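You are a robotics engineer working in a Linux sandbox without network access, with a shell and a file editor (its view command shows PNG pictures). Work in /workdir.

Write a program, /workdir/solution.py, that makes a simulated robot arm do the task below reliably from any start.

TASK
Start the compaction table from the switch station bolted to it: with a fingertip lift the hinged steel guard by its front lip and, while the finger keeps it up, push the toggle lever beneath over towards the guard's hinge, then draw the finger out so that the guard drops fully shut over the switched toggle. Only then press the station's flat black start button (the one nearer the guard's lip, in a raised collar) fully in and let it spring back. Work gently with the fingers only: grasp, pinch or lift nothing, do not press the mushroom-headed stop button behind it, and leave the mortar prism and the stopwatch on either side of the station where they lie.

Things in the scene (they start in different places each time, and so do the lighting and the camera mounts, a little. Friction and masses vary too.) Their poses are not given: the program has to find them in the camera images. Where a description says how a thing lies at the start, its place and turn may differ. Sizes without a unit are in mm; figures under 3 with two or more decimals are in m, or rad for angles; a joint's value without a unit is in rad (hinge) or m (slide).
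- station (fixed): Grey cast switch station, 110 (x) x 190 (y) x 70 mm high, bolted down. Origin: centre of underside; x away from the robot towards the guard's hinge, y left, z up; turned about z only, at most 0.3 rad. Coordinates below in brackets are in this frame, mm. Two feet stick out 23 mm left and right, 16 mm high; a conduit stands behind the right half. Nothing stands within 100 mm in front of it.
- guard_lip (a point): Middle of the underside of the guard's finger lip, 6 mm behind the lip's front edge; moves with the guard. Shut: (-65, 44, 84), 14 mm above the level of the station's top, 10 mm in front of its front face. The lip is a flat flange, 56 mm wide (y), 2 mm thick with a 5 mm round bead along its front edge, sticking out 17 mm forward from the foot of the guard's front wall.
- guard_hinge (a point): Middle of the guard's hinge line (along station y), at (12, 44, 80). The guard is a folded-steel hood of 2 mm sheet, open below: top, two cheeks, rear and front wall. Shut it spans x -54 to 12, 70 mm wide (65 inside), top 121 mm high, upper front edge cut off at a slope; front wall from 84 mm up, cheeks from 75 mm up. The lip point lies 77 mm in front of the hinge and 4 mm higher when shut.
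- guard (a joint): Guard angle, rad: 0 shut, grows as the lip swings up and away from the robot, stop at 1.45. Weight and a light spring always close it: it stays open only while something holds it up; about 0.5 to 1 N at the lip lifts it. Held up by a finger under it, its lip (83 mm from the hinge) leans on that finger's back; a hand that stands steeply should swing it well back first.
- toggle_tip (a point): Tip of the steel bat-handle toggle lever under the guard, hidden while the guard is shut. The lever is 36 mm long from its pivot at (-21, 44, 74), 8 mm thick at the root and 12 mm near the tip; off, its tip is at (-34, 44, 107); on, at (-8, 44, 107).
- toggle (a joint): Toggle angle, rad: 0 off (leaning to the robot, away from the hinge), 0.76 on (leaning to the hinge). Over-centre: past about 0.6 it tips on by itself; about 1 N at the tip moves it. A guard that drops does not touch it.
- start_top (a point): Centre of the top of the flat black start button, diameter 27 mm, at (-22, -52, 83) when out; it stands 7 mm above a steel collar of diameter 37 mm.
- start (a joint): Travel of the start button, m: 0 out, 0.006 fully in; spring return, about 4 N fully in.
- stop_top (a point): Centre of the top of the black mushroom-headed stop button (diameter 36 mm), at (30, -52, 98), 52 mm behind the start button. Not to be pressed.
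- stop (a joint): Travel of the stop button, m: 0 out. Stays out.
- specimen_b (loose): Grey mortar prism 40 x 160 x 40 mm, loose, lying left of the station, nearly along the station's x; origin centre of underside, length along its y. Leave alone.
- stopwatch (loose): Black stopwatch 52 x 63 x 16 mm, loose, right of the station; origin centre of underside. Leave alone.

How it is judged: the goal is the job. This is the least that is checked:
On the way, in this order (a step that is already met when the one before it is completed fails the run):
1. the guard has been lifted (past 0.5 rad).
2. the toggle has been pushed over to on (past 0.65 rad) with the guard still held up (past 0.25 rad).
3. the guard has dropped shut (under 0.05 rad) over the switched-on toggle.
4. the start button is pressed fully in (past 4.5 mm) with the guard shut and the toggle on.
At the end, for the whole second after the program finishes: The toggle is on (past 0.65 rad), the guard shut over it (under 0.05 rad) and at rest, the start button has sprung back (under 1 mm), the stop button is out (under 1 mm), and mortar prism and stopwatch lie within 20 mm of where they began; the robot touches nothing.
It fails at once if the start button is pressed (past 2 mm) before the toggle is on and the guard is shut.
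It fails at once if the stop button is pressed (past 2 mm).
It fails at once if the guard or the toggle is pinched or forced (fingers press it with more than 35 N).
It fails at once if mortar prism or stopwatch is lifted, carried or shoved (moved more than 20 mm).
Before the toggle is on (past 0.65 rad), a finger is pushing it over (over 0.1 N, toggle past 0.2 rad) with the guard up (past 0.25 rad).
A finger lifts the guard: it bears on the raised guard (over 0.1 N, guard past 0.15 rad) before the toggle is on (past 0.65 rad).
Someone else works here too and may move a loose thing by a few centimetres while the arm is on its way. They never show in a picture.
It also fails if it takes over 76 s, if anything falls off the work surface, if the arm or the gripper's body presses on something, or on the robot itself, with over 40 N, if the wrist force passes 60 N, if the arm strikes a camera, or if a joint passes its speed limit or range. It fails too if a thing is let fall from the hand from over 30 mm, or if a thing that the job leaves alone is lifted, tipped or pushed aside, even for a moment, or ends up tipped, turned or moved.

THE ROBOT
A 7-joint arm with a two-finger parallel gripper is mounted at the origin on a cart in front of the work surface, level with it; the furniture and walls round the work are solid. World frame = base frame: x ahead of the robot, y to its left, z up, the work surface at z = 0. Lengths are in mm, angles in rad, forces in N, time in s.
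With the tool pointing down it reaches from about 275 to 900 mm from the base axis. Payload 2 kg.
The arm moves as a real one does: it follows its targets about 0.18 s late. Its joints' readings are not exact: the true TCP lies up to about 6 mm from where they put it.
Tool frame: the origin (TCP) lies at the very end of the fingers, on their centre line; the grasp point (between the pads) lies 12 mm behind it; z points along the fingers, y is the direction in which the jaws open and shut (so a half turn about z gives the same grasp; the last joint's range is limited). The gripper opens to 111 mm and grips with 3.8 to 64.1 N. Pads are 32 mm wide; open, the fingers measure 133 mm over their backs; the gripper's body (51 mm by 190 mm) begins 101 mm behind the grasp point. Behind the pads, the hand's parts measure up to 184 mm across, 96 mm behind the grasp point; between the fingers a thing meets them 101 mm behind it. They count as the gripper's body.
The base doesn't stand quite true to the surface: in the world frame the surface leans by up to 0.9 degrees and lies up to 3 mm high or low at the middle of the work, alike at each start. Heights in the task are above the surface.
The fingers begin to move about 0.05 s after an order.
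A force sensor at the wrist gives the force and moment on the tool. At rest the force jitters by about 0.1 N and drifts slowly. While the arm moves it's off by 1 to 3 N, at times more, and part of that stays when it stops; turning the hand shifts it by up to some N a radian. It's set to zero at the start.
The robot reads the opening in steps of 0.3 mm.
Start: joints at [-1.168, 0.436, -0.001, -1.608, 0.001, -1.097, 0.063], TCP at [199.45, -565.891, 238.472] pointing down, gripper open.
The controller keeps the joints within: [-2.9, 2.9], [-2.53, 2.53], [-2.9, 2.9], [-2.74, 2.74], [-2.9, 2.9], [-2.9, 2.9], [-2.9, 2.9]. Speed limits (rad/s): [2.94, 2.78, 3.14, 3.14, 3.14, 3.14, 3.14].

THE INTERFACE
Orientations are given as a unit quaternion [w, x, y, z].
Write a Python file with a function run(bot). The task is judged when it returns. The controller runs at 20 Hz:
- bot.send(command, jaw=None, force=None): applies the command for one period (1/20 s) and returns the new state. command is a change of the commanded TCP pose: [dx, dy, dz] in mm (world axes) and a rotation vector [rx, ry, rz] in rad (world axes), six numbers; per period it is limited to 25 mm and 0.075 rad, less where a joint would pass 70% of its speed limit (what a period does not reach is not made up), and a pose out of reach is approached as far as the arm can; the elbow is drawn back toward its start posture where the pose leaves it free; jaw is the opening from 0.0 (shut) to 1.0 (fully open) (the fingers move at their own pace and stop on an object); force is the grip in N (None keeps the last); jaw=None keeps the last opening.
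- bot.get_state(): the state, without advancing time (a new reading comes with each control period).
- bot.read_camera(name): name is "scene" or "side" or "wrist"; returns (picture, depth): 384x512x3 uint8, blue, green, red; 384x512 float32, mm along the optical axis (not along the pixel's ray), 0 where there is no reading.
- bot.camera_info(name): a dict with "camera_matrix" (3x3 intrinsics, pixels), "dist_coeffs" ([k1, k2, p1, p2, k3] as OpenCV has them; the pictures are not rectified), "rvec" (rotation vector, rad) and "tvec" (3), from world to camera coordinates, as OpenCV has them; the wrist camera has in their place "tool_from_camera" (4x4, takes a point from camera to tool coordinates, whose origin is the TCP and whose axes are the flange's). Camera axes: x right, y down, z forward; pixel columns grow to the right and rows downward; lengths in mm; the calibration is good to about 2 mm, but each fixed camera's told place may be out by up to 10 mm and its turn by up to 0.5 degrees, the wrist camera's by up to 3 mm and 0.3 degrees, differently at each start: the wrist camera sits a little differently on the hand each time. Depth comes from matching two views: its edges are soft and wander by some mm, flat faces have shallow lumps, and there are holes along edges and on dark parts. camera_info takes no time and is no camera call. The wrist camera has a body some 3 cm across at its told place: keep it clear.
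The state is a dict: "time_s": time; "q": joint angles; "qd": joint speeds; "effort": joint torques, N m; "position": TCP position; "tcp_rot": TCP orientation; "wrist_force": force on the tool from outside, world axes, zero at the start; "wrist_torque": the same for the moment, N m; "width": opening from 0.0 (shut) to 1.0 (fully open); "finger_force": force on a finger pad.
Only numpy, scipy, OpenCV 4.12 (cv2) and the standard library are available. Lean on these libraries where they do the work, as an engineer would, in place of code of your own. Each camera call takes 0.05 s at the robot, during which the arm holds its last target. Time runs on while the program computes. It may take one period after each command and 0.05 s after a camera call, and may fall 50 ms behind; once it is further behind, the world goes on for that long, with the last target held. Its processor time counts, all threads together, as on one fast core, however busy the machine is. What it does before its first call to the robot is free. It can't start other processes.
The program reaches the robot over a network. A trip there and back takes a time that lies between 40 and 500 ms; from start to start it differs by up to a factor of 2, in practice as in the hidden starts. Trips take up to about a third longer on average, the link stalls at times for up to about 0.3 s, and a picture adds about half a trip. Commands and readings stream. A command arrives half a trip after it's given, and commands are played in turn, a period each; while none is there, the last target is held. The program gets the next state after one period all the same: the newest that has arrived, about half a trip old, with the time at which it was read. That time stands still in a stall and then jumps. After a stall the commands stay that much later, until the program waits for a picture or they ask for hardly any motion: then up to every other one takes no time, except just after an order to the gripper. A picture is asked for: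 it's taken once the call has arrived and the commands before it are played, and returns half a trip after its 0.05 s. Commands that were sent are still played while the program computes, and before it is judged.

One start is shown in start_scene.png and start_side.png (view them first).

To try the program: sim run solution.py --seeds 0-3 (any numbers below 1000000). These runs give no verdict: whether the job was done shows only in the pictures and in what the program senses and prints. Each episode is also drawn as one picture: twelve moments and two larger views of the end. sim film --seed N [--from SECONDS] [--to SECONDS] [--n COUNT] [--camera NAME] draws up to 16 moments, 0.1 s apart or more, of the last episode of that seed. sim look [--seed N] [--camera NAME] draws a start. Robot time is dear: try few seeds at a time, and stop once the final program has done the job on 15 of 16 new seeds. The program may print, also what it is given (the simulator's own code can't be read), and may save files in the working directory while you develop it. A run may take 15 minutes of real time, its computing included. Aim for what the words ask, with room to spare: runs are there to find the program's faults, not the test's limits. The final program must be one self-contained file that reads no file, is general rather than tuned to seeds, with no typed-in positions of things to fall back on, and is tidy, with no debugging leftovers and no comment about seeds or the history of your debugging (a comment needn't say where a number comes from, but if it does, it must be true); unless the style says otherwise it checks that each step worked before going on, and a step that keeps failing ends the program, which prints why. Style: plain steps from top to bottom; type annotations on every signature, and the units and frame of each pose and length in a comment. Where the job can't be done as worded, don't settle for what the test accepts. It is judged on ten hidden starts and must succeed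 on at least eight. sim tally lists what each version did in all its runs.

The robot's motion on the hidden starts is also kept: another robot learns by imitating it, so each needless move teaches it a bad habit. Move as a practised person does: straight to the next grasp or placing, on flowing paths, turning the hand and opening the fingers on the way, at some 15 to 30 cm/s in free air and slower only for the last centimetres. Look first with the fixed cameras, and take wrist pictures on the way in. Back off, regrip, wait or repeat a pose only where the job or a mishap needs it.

View /workdir/start_scene.png

View /workdir/start_side.png

```bash
cd /workdir; ls -la; sim --help; sim run --help; sim look --help; sim film --help; python3 -V; nproc
```

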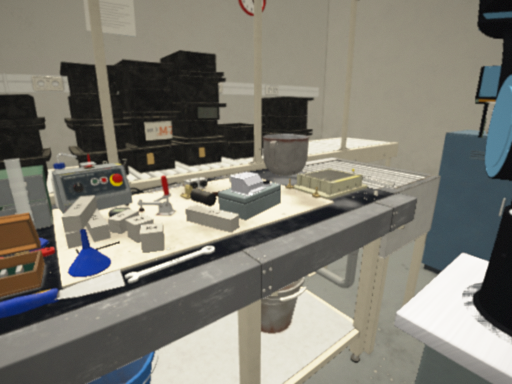

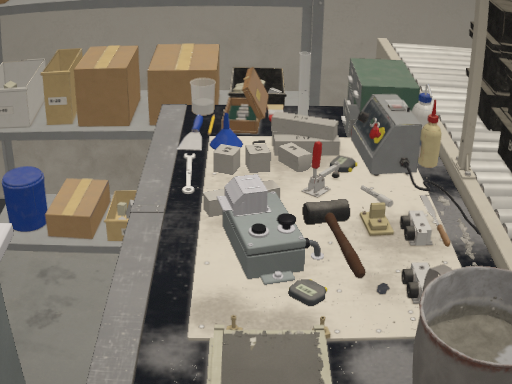

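```text
total 528
drwxr-xr-x  3 agent agent   4096 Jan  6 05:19 .
drwxr-xr-x 23 root  root    4096 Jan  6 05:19 ..
drwxr-xr-x  2 agent agent   4096 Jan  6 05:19 pics
-rw-r--r--  1 agent agent 272755 Jan  1  1970 start_scene.png
-rw-r--r--  1 agent agent 251270 Jan  1  1970 start_side.png
usage: sim [-h] {run,look,film,tally} ...

positional arguments:
  {run,look,film,tally}

options:
  -h, --help            show this help message and exit
usage: sim run [-h] [--seeds SEEDS] [--film] program

positional arguments:
  program

options:
  -h, --help     show this help message and exit
  --seeds SEEDS
  --film
usage: sim look [-h] [--seed SEED] [--camera CAMERA]

options:
  -h, --help       show this help message and exit
  --seed SEED
  --camera CAMERA
usage: sim film [-h] [--seed SEED] [--from START] [--to STOP] [--n N]
                [--camera CAMERA]

options:
  -h, --help       show this help message and exit
  --seed SEED
  --from START
  --to STOP
  --n N
  --camera CAMERA
Python 3.13.15
4
```

```bash
cd /workdir; mkdir -p data; cat > probe.py <<'E'
import numpy as np, pickle, time, os
def run(bot):
    s=bot.get_state(); print(s)
    d={'s':s}
    for n in ['scene','side','wrist']:
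        d[n]=bot.read_camera(n); d[n+'_i']=bot.camera_info(n); print(n,d[n+'_i'], bot.get_state()['time_s'])
    pickle.dump(d,open('data/p%d.pkl'%(time.time()*1000%1e9),'wb'))
E
sim run probe.py --seeds 0-3; ls data pics; sim look --seed 0 --camera wrist
```

```text
seed 0: ran (2.54 s)
  peaks (forces smoothed over 0.04 s; joint_speed as a share of its limit): {'wrist_N': 0.04, 'joint_speed': 0.0}
  printed:
    {'time_s': 0.0, 'q': array([-1.16760308e+00,  4.36297740e-01, -1.12859654e-03, -1.60900247e+00,
            7.20939509e-04, -1.09711336e+00,  6.30027681e-02]), 'qd': array([-2.04040666e-03, -8.15056001e-04, -1.83668759e-03,  1.74938814e-04,
            1.33718425e-03,  3.25173709e-03, -6.27256118e-05]), 'effort': array([ 3.93588267e-02, -4.54490510e+01, -2.09748415e+00,  1.38622731e+01,
           -7.02574528e-01, -4.14674731e-03,  4.88163042e-03]), 'position': array([ 199.34939917, -565.45724008,  238.16309546]), 'tcp_rot': array([-2.85435299e-04,  8.16208128e-01, -5.77757835e-01, -3.05995371e-04]), 'wrist_force': array([0., 0., 0.]), 'wrist_torque': array([-0.00236815, -0.00153181, -0.00356208]), 'finger_force': 0.0, 'width': 0.9999999999999999}
    scene {'camera_matrix': array([[279.4654856 ,   0.        , 253.5387155 ],
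           [  0.        , 279.4654856 , 189.21142726],
           [  0.        ,   0.        ,   1.        ]]), 'dist_coeffs': array([-0.04904158,  0.        ,  0.        ,  0.        ,  0.        ]), 'rvec': array([ 0.91907193, -1.93506956,  1.45270029]), 'tvec': array([447.16376594, 198.09827755, 418.86820823])} 0.2917
    side {'camera_matrix': array([[711.10544518,   0.        , 250.79834184],
           [  0.        , 711.10544518, 193.48933262],
           [  0.        ,   0.        ,   1.        ]]), 'dist_coeffs': array([-0.42274406,  0.        ,  0.        ,  0.        ,  0.        ]), 'rvec': array([ 2.0814461 , -0.05270629,  0.00649071]), 'tvec': array([-636.53661881,  147.07010286, 1264.83474361])} 0.7083
    wrist {'camera_matrix': array([[365.37546051,   0.        , 252.42138744],
           [  0.        , 365.37546051, 193.32376055],
           [  0.        ,   0.        ,   1.        ]]), 'dist_coeffs': array([-0.11604037,  0.        ,  0.        ,  0.        ,  0.        ]), 'tool_from_camera': array([[ 4.48336537e-04, -9.74256838e-01, -2.25440484e-01,
             7.10070289e+01],
           [ 9.99999883e-01,  3.96317835e-04,  2.75998002e-04,
            -5.10491966e+00],
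           [-1.79546856e-04, -2.25440582e-01,  9.74256902e-01,
            -1.96379907e+02],
           [ 0.00000000e+00,  0.00000000e+00,  0.00000000e+00,
             1.00000000e+00]])} 1.125
seed 1: ran (2.24 s)
  peaks (forces smoothed over 0.04 s; joint_speed as a share of its limit): {'wrist_N': 0.04, 'joint_speed': 0.0}
  printed:
    {'time_s': 0.0, 'q': array([-1.16760118e+00,  4.36299476e-01, -1.13123891e-03, -1.60900435e+00,
            7.21474749e-04, -1.09710835e+00,  6.29990230e-02]), 'qd': array([-1.73501864e-03, -3.94797824e-05,  2.14769221e-03,  1.98159934e-03,
            1.59933139e-03,  1.66653487e-03,  5.35585176e-04]), 'effort': array([ 4.00718497e-02, -4.54437454e+01, -2.09493357e+00,  1.38685887e+01,
           -6.97848395e-01, -2.10903750e-03,  4.79855950e-03]), 'position': array([ 199.34935551, -565.45767093,  238.16146699]), 'tcp_rot': array([-2.84796969e-04,  8.16208995e-01, -5.77756612e-01, -3.05571997e-04]), 'wrist_force': array([0., 0., 0.]), 'wrist_torque': array([ 0.00351509, -0.00804237,  0.00237942]), 'finger_force': 0.0, 'width': 0.9999999999999999}
    scene {'camera_matrix': array([[279.4654856 ,   0.        , 253.5387155 ],
           [  0.        , 279.4654856 , 189.21142726],
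           [  0.        ,   0.        ,   1.        ]]), 'dist_coeffs': array([-0.04904158,  0.        ,  0.        ,  0.        ,  0.        ]), 'rvec': array([ 0.97322955, -1.90844868,  1.44280384]), 'tvec': array([480.67798394, 210.10070082, 401.51281643])} 0.2333
    side {'camera_matrix': array([[711.10544518,   0.        , 250.79834184],
           [  0.        , 711.10544518, 193.48933262],
           [  0.        ,   0.        ,   1.        ]]), 'dist_coeffs': array([-0.42274406,  0.        ,  0.        ,  0.        ,  0.        ]), 'rvec': array([ 2.11684078, -0.02775752,  0.00755299]), 'tvec': array([-644.42470093,  113.72160338, 1282.74893015])} 0.5417
    wrist {'camera_matrix': array([[365.37546051,   0.        , 252.42138744],
           [  0.        , 365.37546051, 193.32376055],
           [  0.        ,   0.        ,   1.        ]]), 'dist_coeffs': array([-0.11604037,  0.        ,  0.        ,  0.        ,  0.        ]), 'tool_from_camera': array([[ 4.48336537e-04, -9.74256838e-01, -2.25440484e-01,
             7.10072152e+01],
           [ 9.99999883e-01,  3.96317835e-04,  2.75998002e-04,
            -5.10673651e+00],
           [-1.79546856e-04, -2.25440582e-01,  9.74256902e-01,
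            -1.96379884e+02],
           [ 0.00000000e+00,  0.00000000e+00,  0.00000000e+00,
             1.00000000e+00]])} 0.8583
seed 2: ran (2.15 s)
  peaks (forces smoothed over 0.04 s; joint_speed as a share of its limit): {'wrist_N': 0.04, 'joint_speed': 0.0}
  printed:
    {'time_s': 0.0, 'q': array([-1.16759863e+00,  4.36299541e-01, -1.13002030e-03, -1.60900264e+00,
            7.19413322e-04, -1.09710683e+00,  6.30002857e-02]), 'qd': array([ 0.00134982,  0.00079376,  0.00114441, -0.00134756,  0.00134153,
            0.00060094, -0.00010997]), 'effort': array([ 3.92631123e-02, -4.54486153e+01, -2.10286316e+00,  1.38622152e+01,
           -7.01121011e-01, -3.78666597e-03, -8.57180163e-04]), 'position': array([ 199.35148915, -565.45867302,  238.16209466]), 'tcp_rot': array([-2.83404289e-04,  8.16209958e-01, -5.77755252e-01, -3.04572785e-04]), 'wrist_force': array([0., 0., 0.]), 'wrist_torque': array([ 0.00088526,  0.00461848, -0.0025154 ]), 'finger_force': 0.0, 'width': 0.9999999999999999}
    scene {'camera_matrix': array([[279.4654856 ,   0.        , 253.5387155 ],
           [  0.        , 279.4654856 , 189.21142726],
           [  0.        ,   0.        ,   1.        ]]), 'dist_coeffs': array([-0.04904158,  0.        ,  0.        ,  0.        ,  0.        ]), 'rvec': array([ 0.96940251, -1.92737059,  1.44941952]), 'tvec': array([445.98255485, 210.42207081, 421.64547442])} 0.2083
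    side {'camera_matrix': array([[711.10544518,   0.        , 250.79834184],
           [  0.        , 711.10544518, 193.48933262],
           [  0.        ,   0.        ,   1.        ]]), 'dist_coeffs': array([-0.42274406,  0.        ,  0.        ,  0.        ,  0.        ]), 'rvec': array([ 2.07689012, -0.03801945,  0.01327679]), 'tvec': array([-660.31457957,  163.48390122, 1271.99017355])} 0.4917
    wrist {'camera_matrix': array([[365.37546051,   0.        , 252.42138744],
           [  0.        , 365.37546051, 193.32376055],
           [  0.        ,   0.        ,   1.        ]]), 'dist_coeffs': array([-0.11604037,  0.        ,  0.        ,  0.        ,  0.        ]), 'tool_from_camera': array([[ 4.48336537e-04, -9.74256838e-01, -2.25440484e-01,
             7.10064571e+01],
           [ 9.99999883e-01,  3.96317835e-04,  2.75998002e-04,
            -5.10935903e+00],
           [-1.79546856e-04, -2.25440582e-01,  9.74256902e-01,
            -1.96379587e+02],
           [ 0.00000000e+00,  0.00000000e+00,  0.00000000e+00,
             1.00000000e+00]])} 0.775
seed 3: ran (2.25 s)
  peaks (forces smoothed over 0.04 s; joint_speed as a share of its limit): {'wrist_N': 0.04, 'joint_speed': 0.0}
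  printed:
    {'time_s': 0.0, 'q': array([-1.16760047e+00,  4.36299200e-01, -1.13191275e-03, -1.60900286e+00,
            7.24024861e-04, -1.09710935e+00,  6.30008832e-02]), 'qd': array([ 0.00025971,  0.00120593, -0.00051925, -0.00086132,  0.00032975,
           -0.00118935, -0.00038231]), 'effort': array([ 4.46496467e-02, -4.54463496e+01, -2.10009318e+00,  1.38573699e+01,
           -7.01258946e-01, -7.07181179e-04,  5.90585422e-03]), 'position': array([ 199.35028219, -565.45768359,  238.16211631]), 'tcp_rot': array([-2.85438501e-04,  8.16208151e-01, -5.77757804e-01, -3.04722533e-04]), 'wrist_force': array([0., 0., 0.]), 'wrist_torque': array([-0.00233945, -0.00325226, -0.00497326]), 'finger_force': 0.0, 'width': 0.9999999999999999}
    scene {'camera_matrix': array([[279.4654856 ,   0.        , 253.5387155 ],
           [  0.        , 279.4654856 , 189.21142726],
           [  0.        ,   0.        ,   1.        ]]), 'dist_coeffs': array([-0.04904158,  0.        ,  0.        ,  0.        ,  0.        ]), 'rvec': array([ 1.0017152 , -1.89740691,  1.46887822]), 'tvec': array([461.33442641, 235.17578858, 412.35541521])} 0.2333
    side {'camera_matrix': array([[711.10544518,   0.        , 250.79834184],
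           [  0.        , 711.10544518, 193.48933262],
           [  0.        ,   0.        ,   1.        ]]), 'dist_coeffs': array([-0.42274406,  0.        ,  0.        ,  0.        ,  0.        ]), 'rvec': array([ 2.10052669, -0.01202591,  0.05107889]), 'tvec': array([-661.1833026 ,  108.30090983, 1264.52830398])} 0.55
    wrist {'camera_matrix': array([[365.37546051,   0.        , 252.42138744],
           [  0.        , 365.37546051, 193.32376055],
           [  0.        ,   0.        ,   1.        ]]), 'dist_coeffs': array([-0.11604037,  0.        ,  0.        ,  0.        ,  0.        ]), 'tool_from_camera': array([[ 4.48336537e-04, -9.74256838e-01, -2.25440484e-01,
             7.10073133e+01],
           [ 9.99999883e-01,  3.96317835e-04,  2.75998002e-04,
            -5.10622367e+00],
           [-1.79546856e-04, -2.25440582e-01,  9.74256902e-01,
            -1.96379930e+02],
           [ 0.00000000e+00,  0.00000000e+00,  0.00000000e+00,
             1.00000000e+00]])} 0.8667
4 run
data:
p212766215.pkl
p212766258.pkl
p212766262.pkl
p212766416.pkl

pics:
picture: /workdir/pics/look_1.png
```

```bash
cd /workdir; cat > v1.py <<'E'
import pickle,glob,cv2,numpy as np
rows=[];tops=[]
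def cloud(dep,i):
    v,u=np.mgrid[:384,:512]
    n=cv2.undistortPointsIter(np.stack([u,v],-1).reshape(-1,1,2).astype(float),i['camera_matrix'],i['dist_coeffs'],None,None,(3,30,1e-6)).reshape(-1,2)
    P=np.c_[n,np.ones(len(n))]*dep.reshape(-1,1)
    R=cv2.Rodrigues(i['rvec'])[0]
    return (P-i['tvec'])@R, dep.ravel()>0
for f in sorted(glob.glob('data/p*.pkl')):
    d=pickle.load(open(f,'rb'))
    r=[]
    for n in ['scene','side']:
        im,dep=d[n]; P,ok=cloud(dep,d[n+'_i'])
        print(n,-cv2.Rodrigues(d[n+'_i']['rvec'])[0].T@d[n+'_i']['tvec'])
        z=cv2.applyColorMap(np.clip((P[:,2]+20)*1.7,0,255).astype(np.uint8).reshape(384,512),cv2.COLORMAP_TURBO); z[dep==0]=0
        r+=[im,z]
        T=np.zeros((400,300,3),np.uint8)
        k=ok&(P[:,0]>400)&(P[:,0]<1000)&(abs(P[:,1])<399)&(P[:,2]<200)
        o=np.argsort(P[k,2]);Q=P[k][o]
        T[(200-Q[:,1]/2).astype(int),((Q[:,0]-400)/2).astype(int)]=z.reshape(-1,3)[k][o]
        tops.append(T)
    rows.append(np.hstack(r))
cv2.imwrite('a.png',np.vstack(rows)); cv2.imwrite('b.png',cv2.resize(np.vstack([np.hstack(tops[::2]),np.hstack(tops[1::2])]),None,fx=1.5,fy=1.5,interpolation=0))
E
python3 v1.py
```

View /workdir/a.png

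View /workdir/b.png

View /workdir/pics/look_1.png

```text
scene [ -9.99768396 565.29901987 318.27638566]
side [  631.04590005 -1054.27831934   755.63194015]
scene [  0.83281352 577.91984154 322.77245259]
side [  606.70515864 -1054.9733109    752.90400585]
scene [ 13.88141499 581.87633319 312.46345335]
side [  624.83805093 -1051.65171719   759.7806867 ]
scene [ -4.02653701 562.33409544 313.70860541]
side [  607.27000835 -1056.44401114   736.04660121]
```

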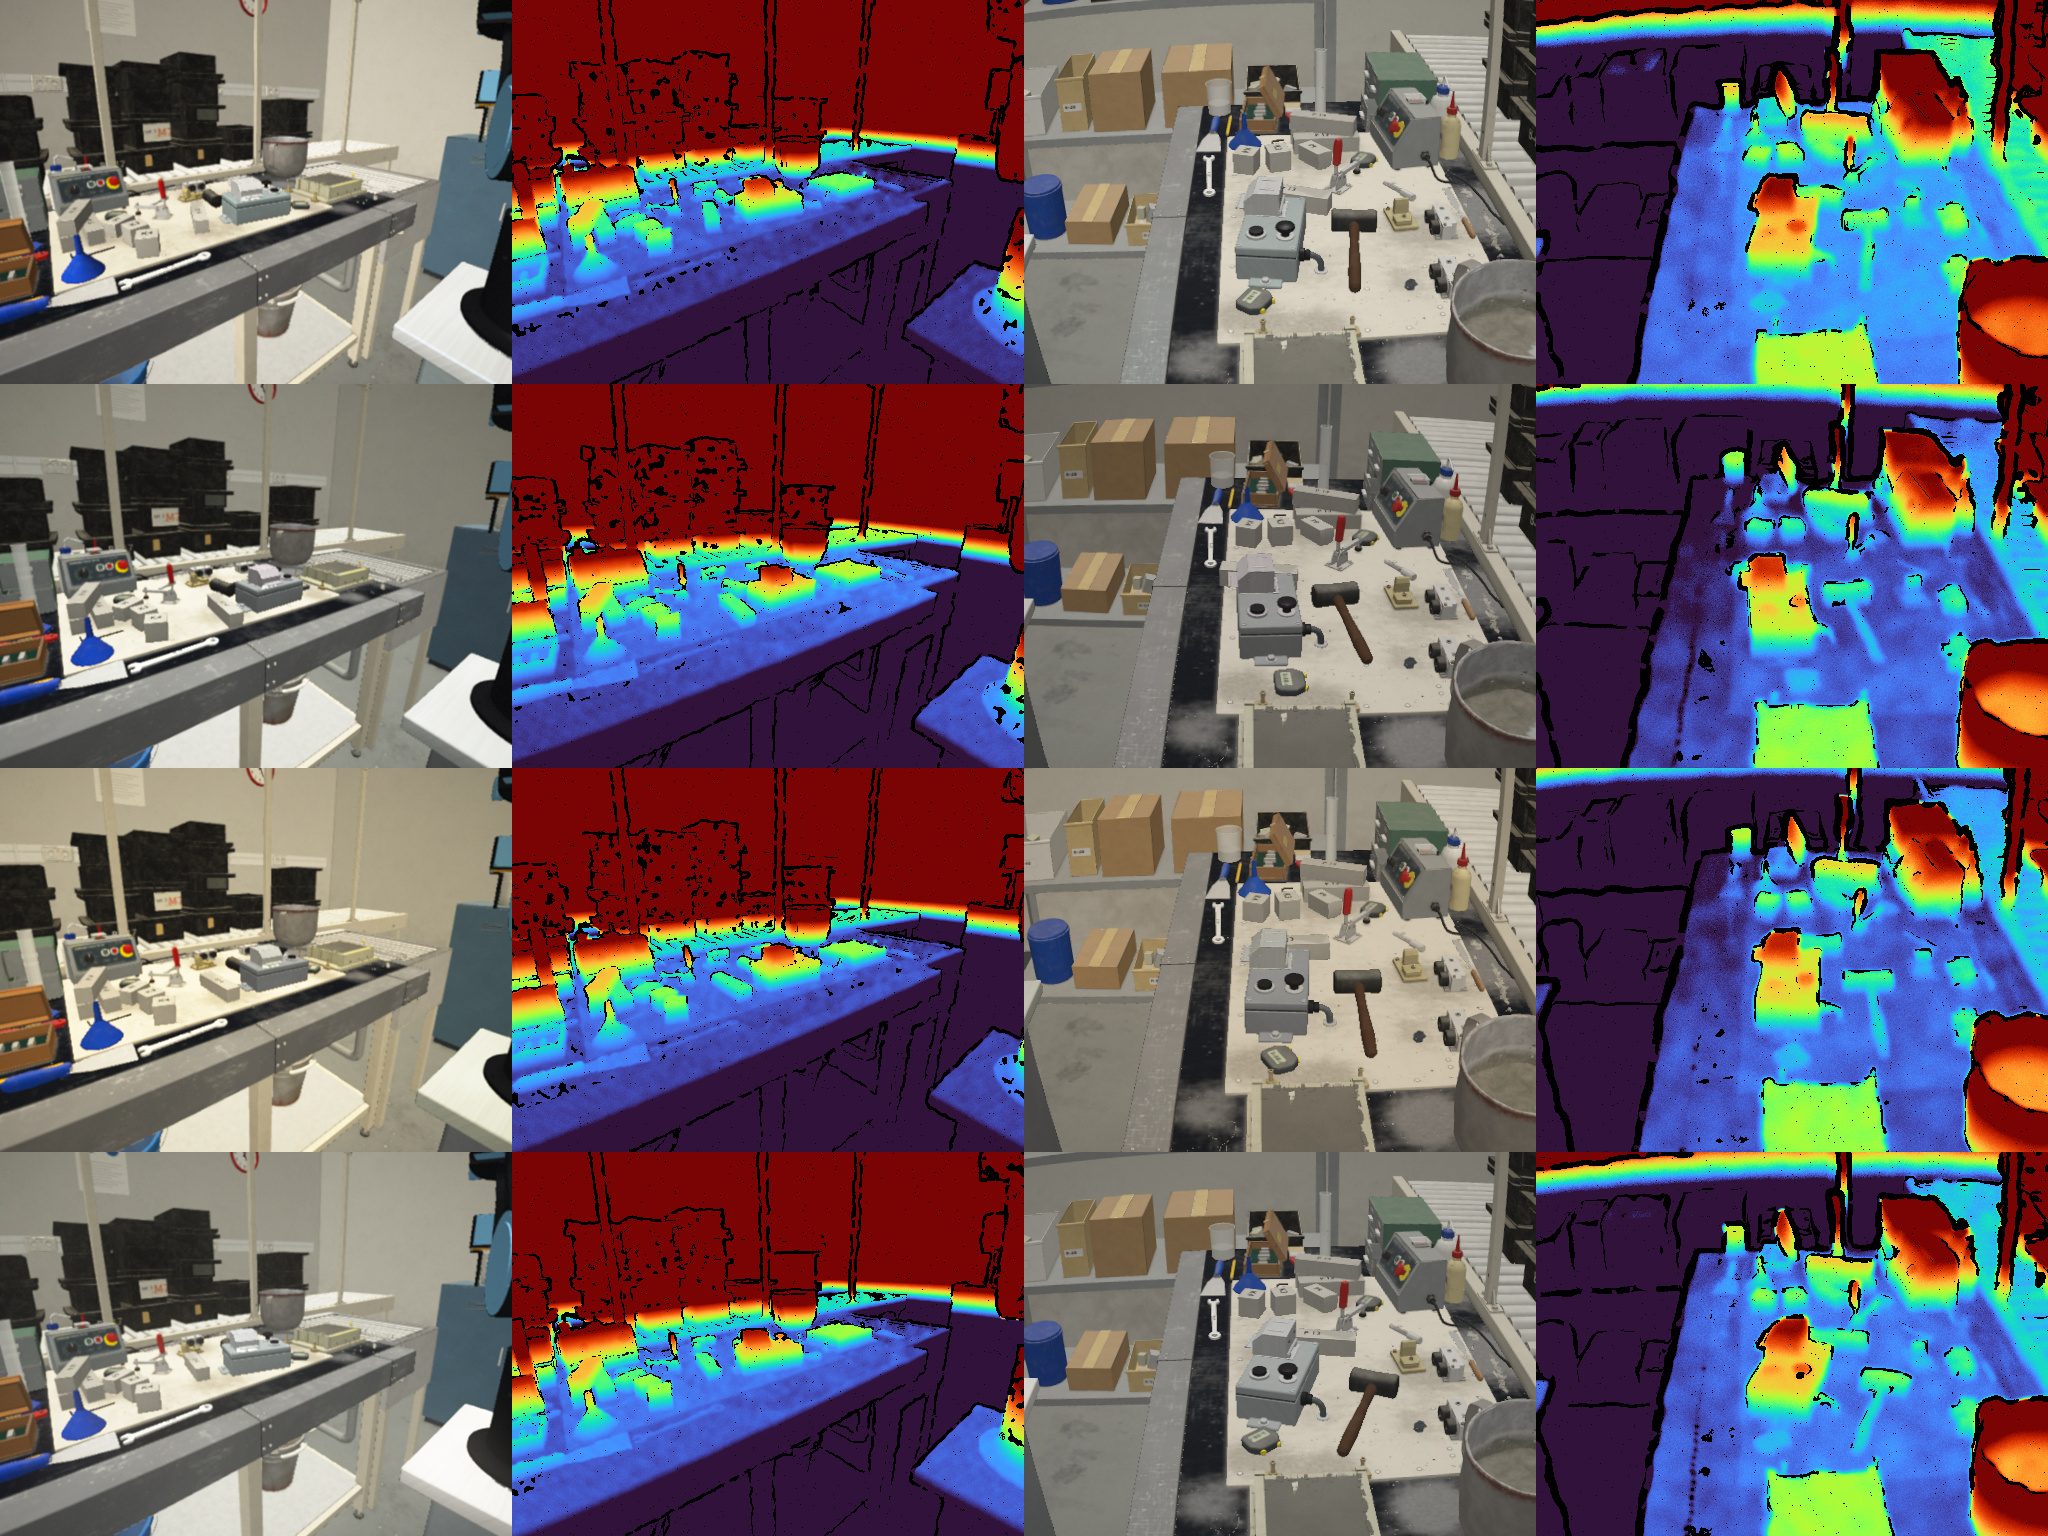

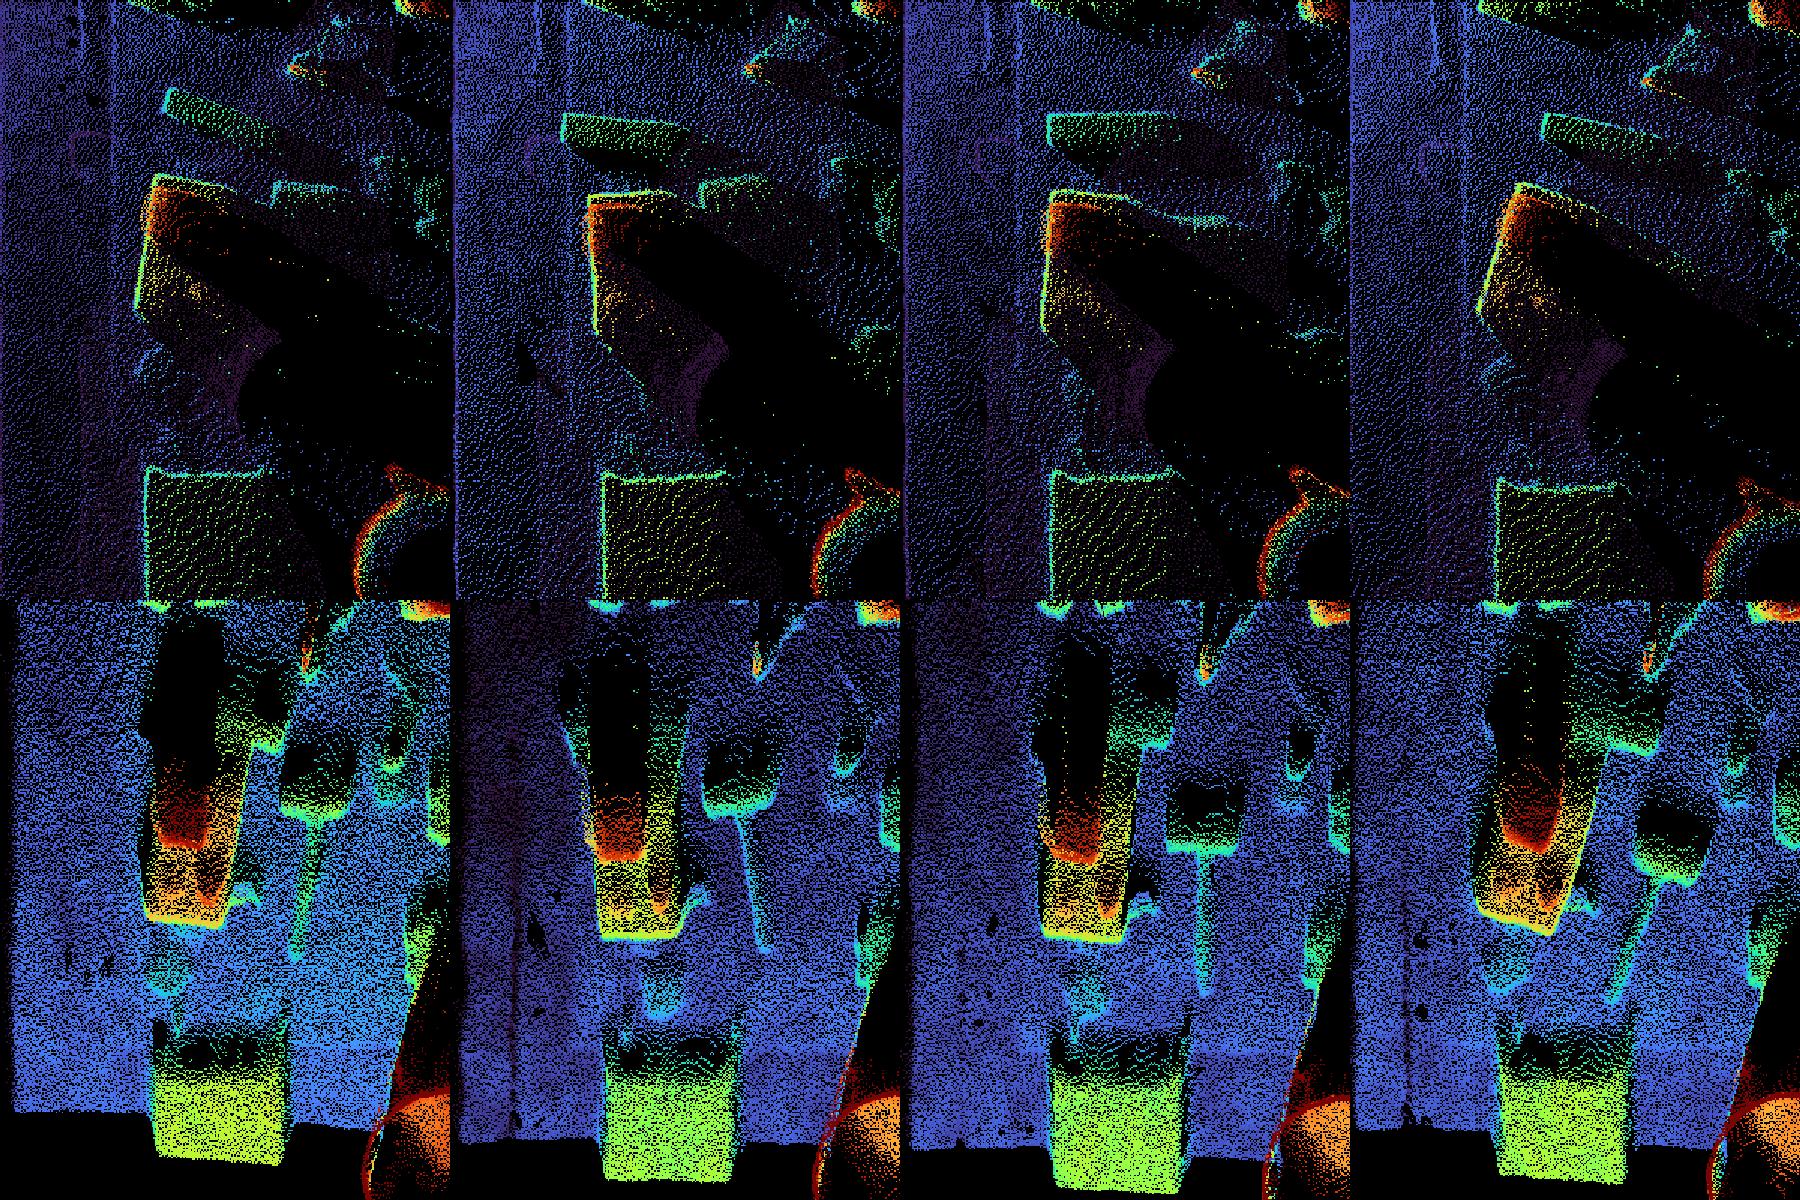

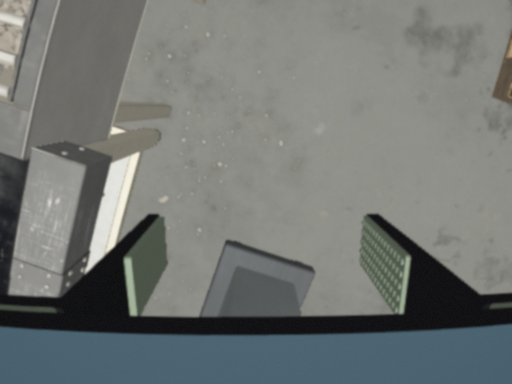

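```bash
cd /workdir; cat > probe2.py <<'E'
import numpy as np, pickle, time
from scipy.spatial.transform import Rotation as Ro, Slerp
def run(bot):
    log=[];pics=[]
    s=bot.get_state()
    cur=[s['position'].copy(),Ro.from_quat(s['tcp_rot'],scalar_first=True)]
    def hold(n,jaw=None):
        for _ in range(n): log.append((bot.send(np.zeros(6),jaw=jaw),cur[0].copy()))
    def go(p,R,T,jaw=None):
        p0,R0=cur; n=int(T*20); rv=(R*R0.inv()).as_rotvec(); p=np.array(p,float); last=0
        for i in range(1,n+1):
            u=i/n; u=u*u*(3-2*u)
            st=bot.send(np.r_[(p-p0)*(u-last),rv*(u-last)],jaw=jaw); last=u
            log.append((st,p0+(p-p0)*u))
        cur[:]=[p,R]
    def snap(tag,names):
        for n in names: 
            im=bot.read_camera(n); pics.append((tag,n,im,bot.camera_info(n),bot.get_state()))
        s=bot.get_state(); print(tag,s['time_s'],s['q'].round(2),s['position'].round(1),cur[0],s['wrist_force'].round(1),s['width'])
    def ori(pitch,yaw=0):
        z=np.array([np.cos(pitch),0,-np.sin(pitch)]); x=np.array([0,-1.,0])
        return Ro.from_euler('z',yaw)*Ro.from_matrix(np.c_[x,np.cross(z,x),z])
    snap('open',['wrist','side','scene'])
    go([480,-20,220],ori(1.0),3.5,jaw=0.5); hold(10); snap('half',['wrist','side','scene'])
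    go([500,40,140],ori(0.8),1.5,jaw=0); hold(10); snap('a',['wrist','side','scene'])
    go([520,60,100],ori(0.6),1.5); hold(10); snap('b',['wrist','side','scene'])
    go([520,60,100],ori(0.8,-0.3),1.5); hold(10); snap('c',['wrist','side'])
    go([520,0,100],ori(0.8,0.3),2); hold(10); snap('d',['wrist','side'])
    pickle.dump((log,pics),open('data/q0.pkl','wb'))
E
sim run probe2.py --seeds 0 --film; ls pics
```

```text
seed 0: ran (20.45 s)
  peaks (forces smoothed over 0.04 s; joint_speed as a share of its limit): {'wrist_N': 0.86, 'joint_speed': 0.69}
  printed:
    open 1.125 [-1.17  0.44 -0.   -1.61  0.   -1.1   0.06] [ 199.3 -565.5  238.2] [ 199.34939917 -565.45724008  238.16309546] [-0. -0. -0.] 0.9999999999999999
    half 6.375 [-0.3  -0.05  0.37 -2.49 -0.18 -0.13  1.81] [480.1 -20.5 220.2] [480. -20. 220.] [ 0.4 -0.   0.1] 0.49999999999999994
    a 9.6167 [-1.74 -0.22  2.56 -2.74  0.97  0.52  1.42] [501.   34.4 158.1] [500.  40. 140.] [ 0.2 -0.1  0.5] 0.0029411764705882353
    b 12.8667 [-1.9  -0.61  2.9  -2.74  0.85  0.92  1.87] [549.3  65.1 138.1] [520.  60. 100.] [ 0.3 -0.1  0.5] 0.0029411764705882353
    c 15.6917 [-1.58 -0.66  2.26 -2.52  0.92  0.21  1.82] [548.9  66.2 137.5] [520.  60. 100.] [ 0.4 -0.4  0.3] 0.0029411764705882353
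    d 19.0333 [-2.34 -0.34  2.8  -2.66  0.09  0.55  1.71] [548.9   6.1 137.5] [520.   0. 100.] [-0.1 -0.1  0.3] 0.0029411764705882353
seed 0 drawn, picture: /workdir/pics/film_5_0.png
1 run
film_5_0.png
look_1.png
```

View /workdir/pics/film_5_0.png

```bash
cd /workdir; cat > v2.py <<'E'
import pickle,cv2,numpy as np
log,pics=pickle.load(open('data/q0.pkl','rb'))
ims=[p[2][0] for p in pics]
cv2.imwrite('a.png',np.vstack([np.hstack(ims[i:i+4]) for i in range(0,16,4)]))
E
python3 v2.py
```

View /workdir/a.png

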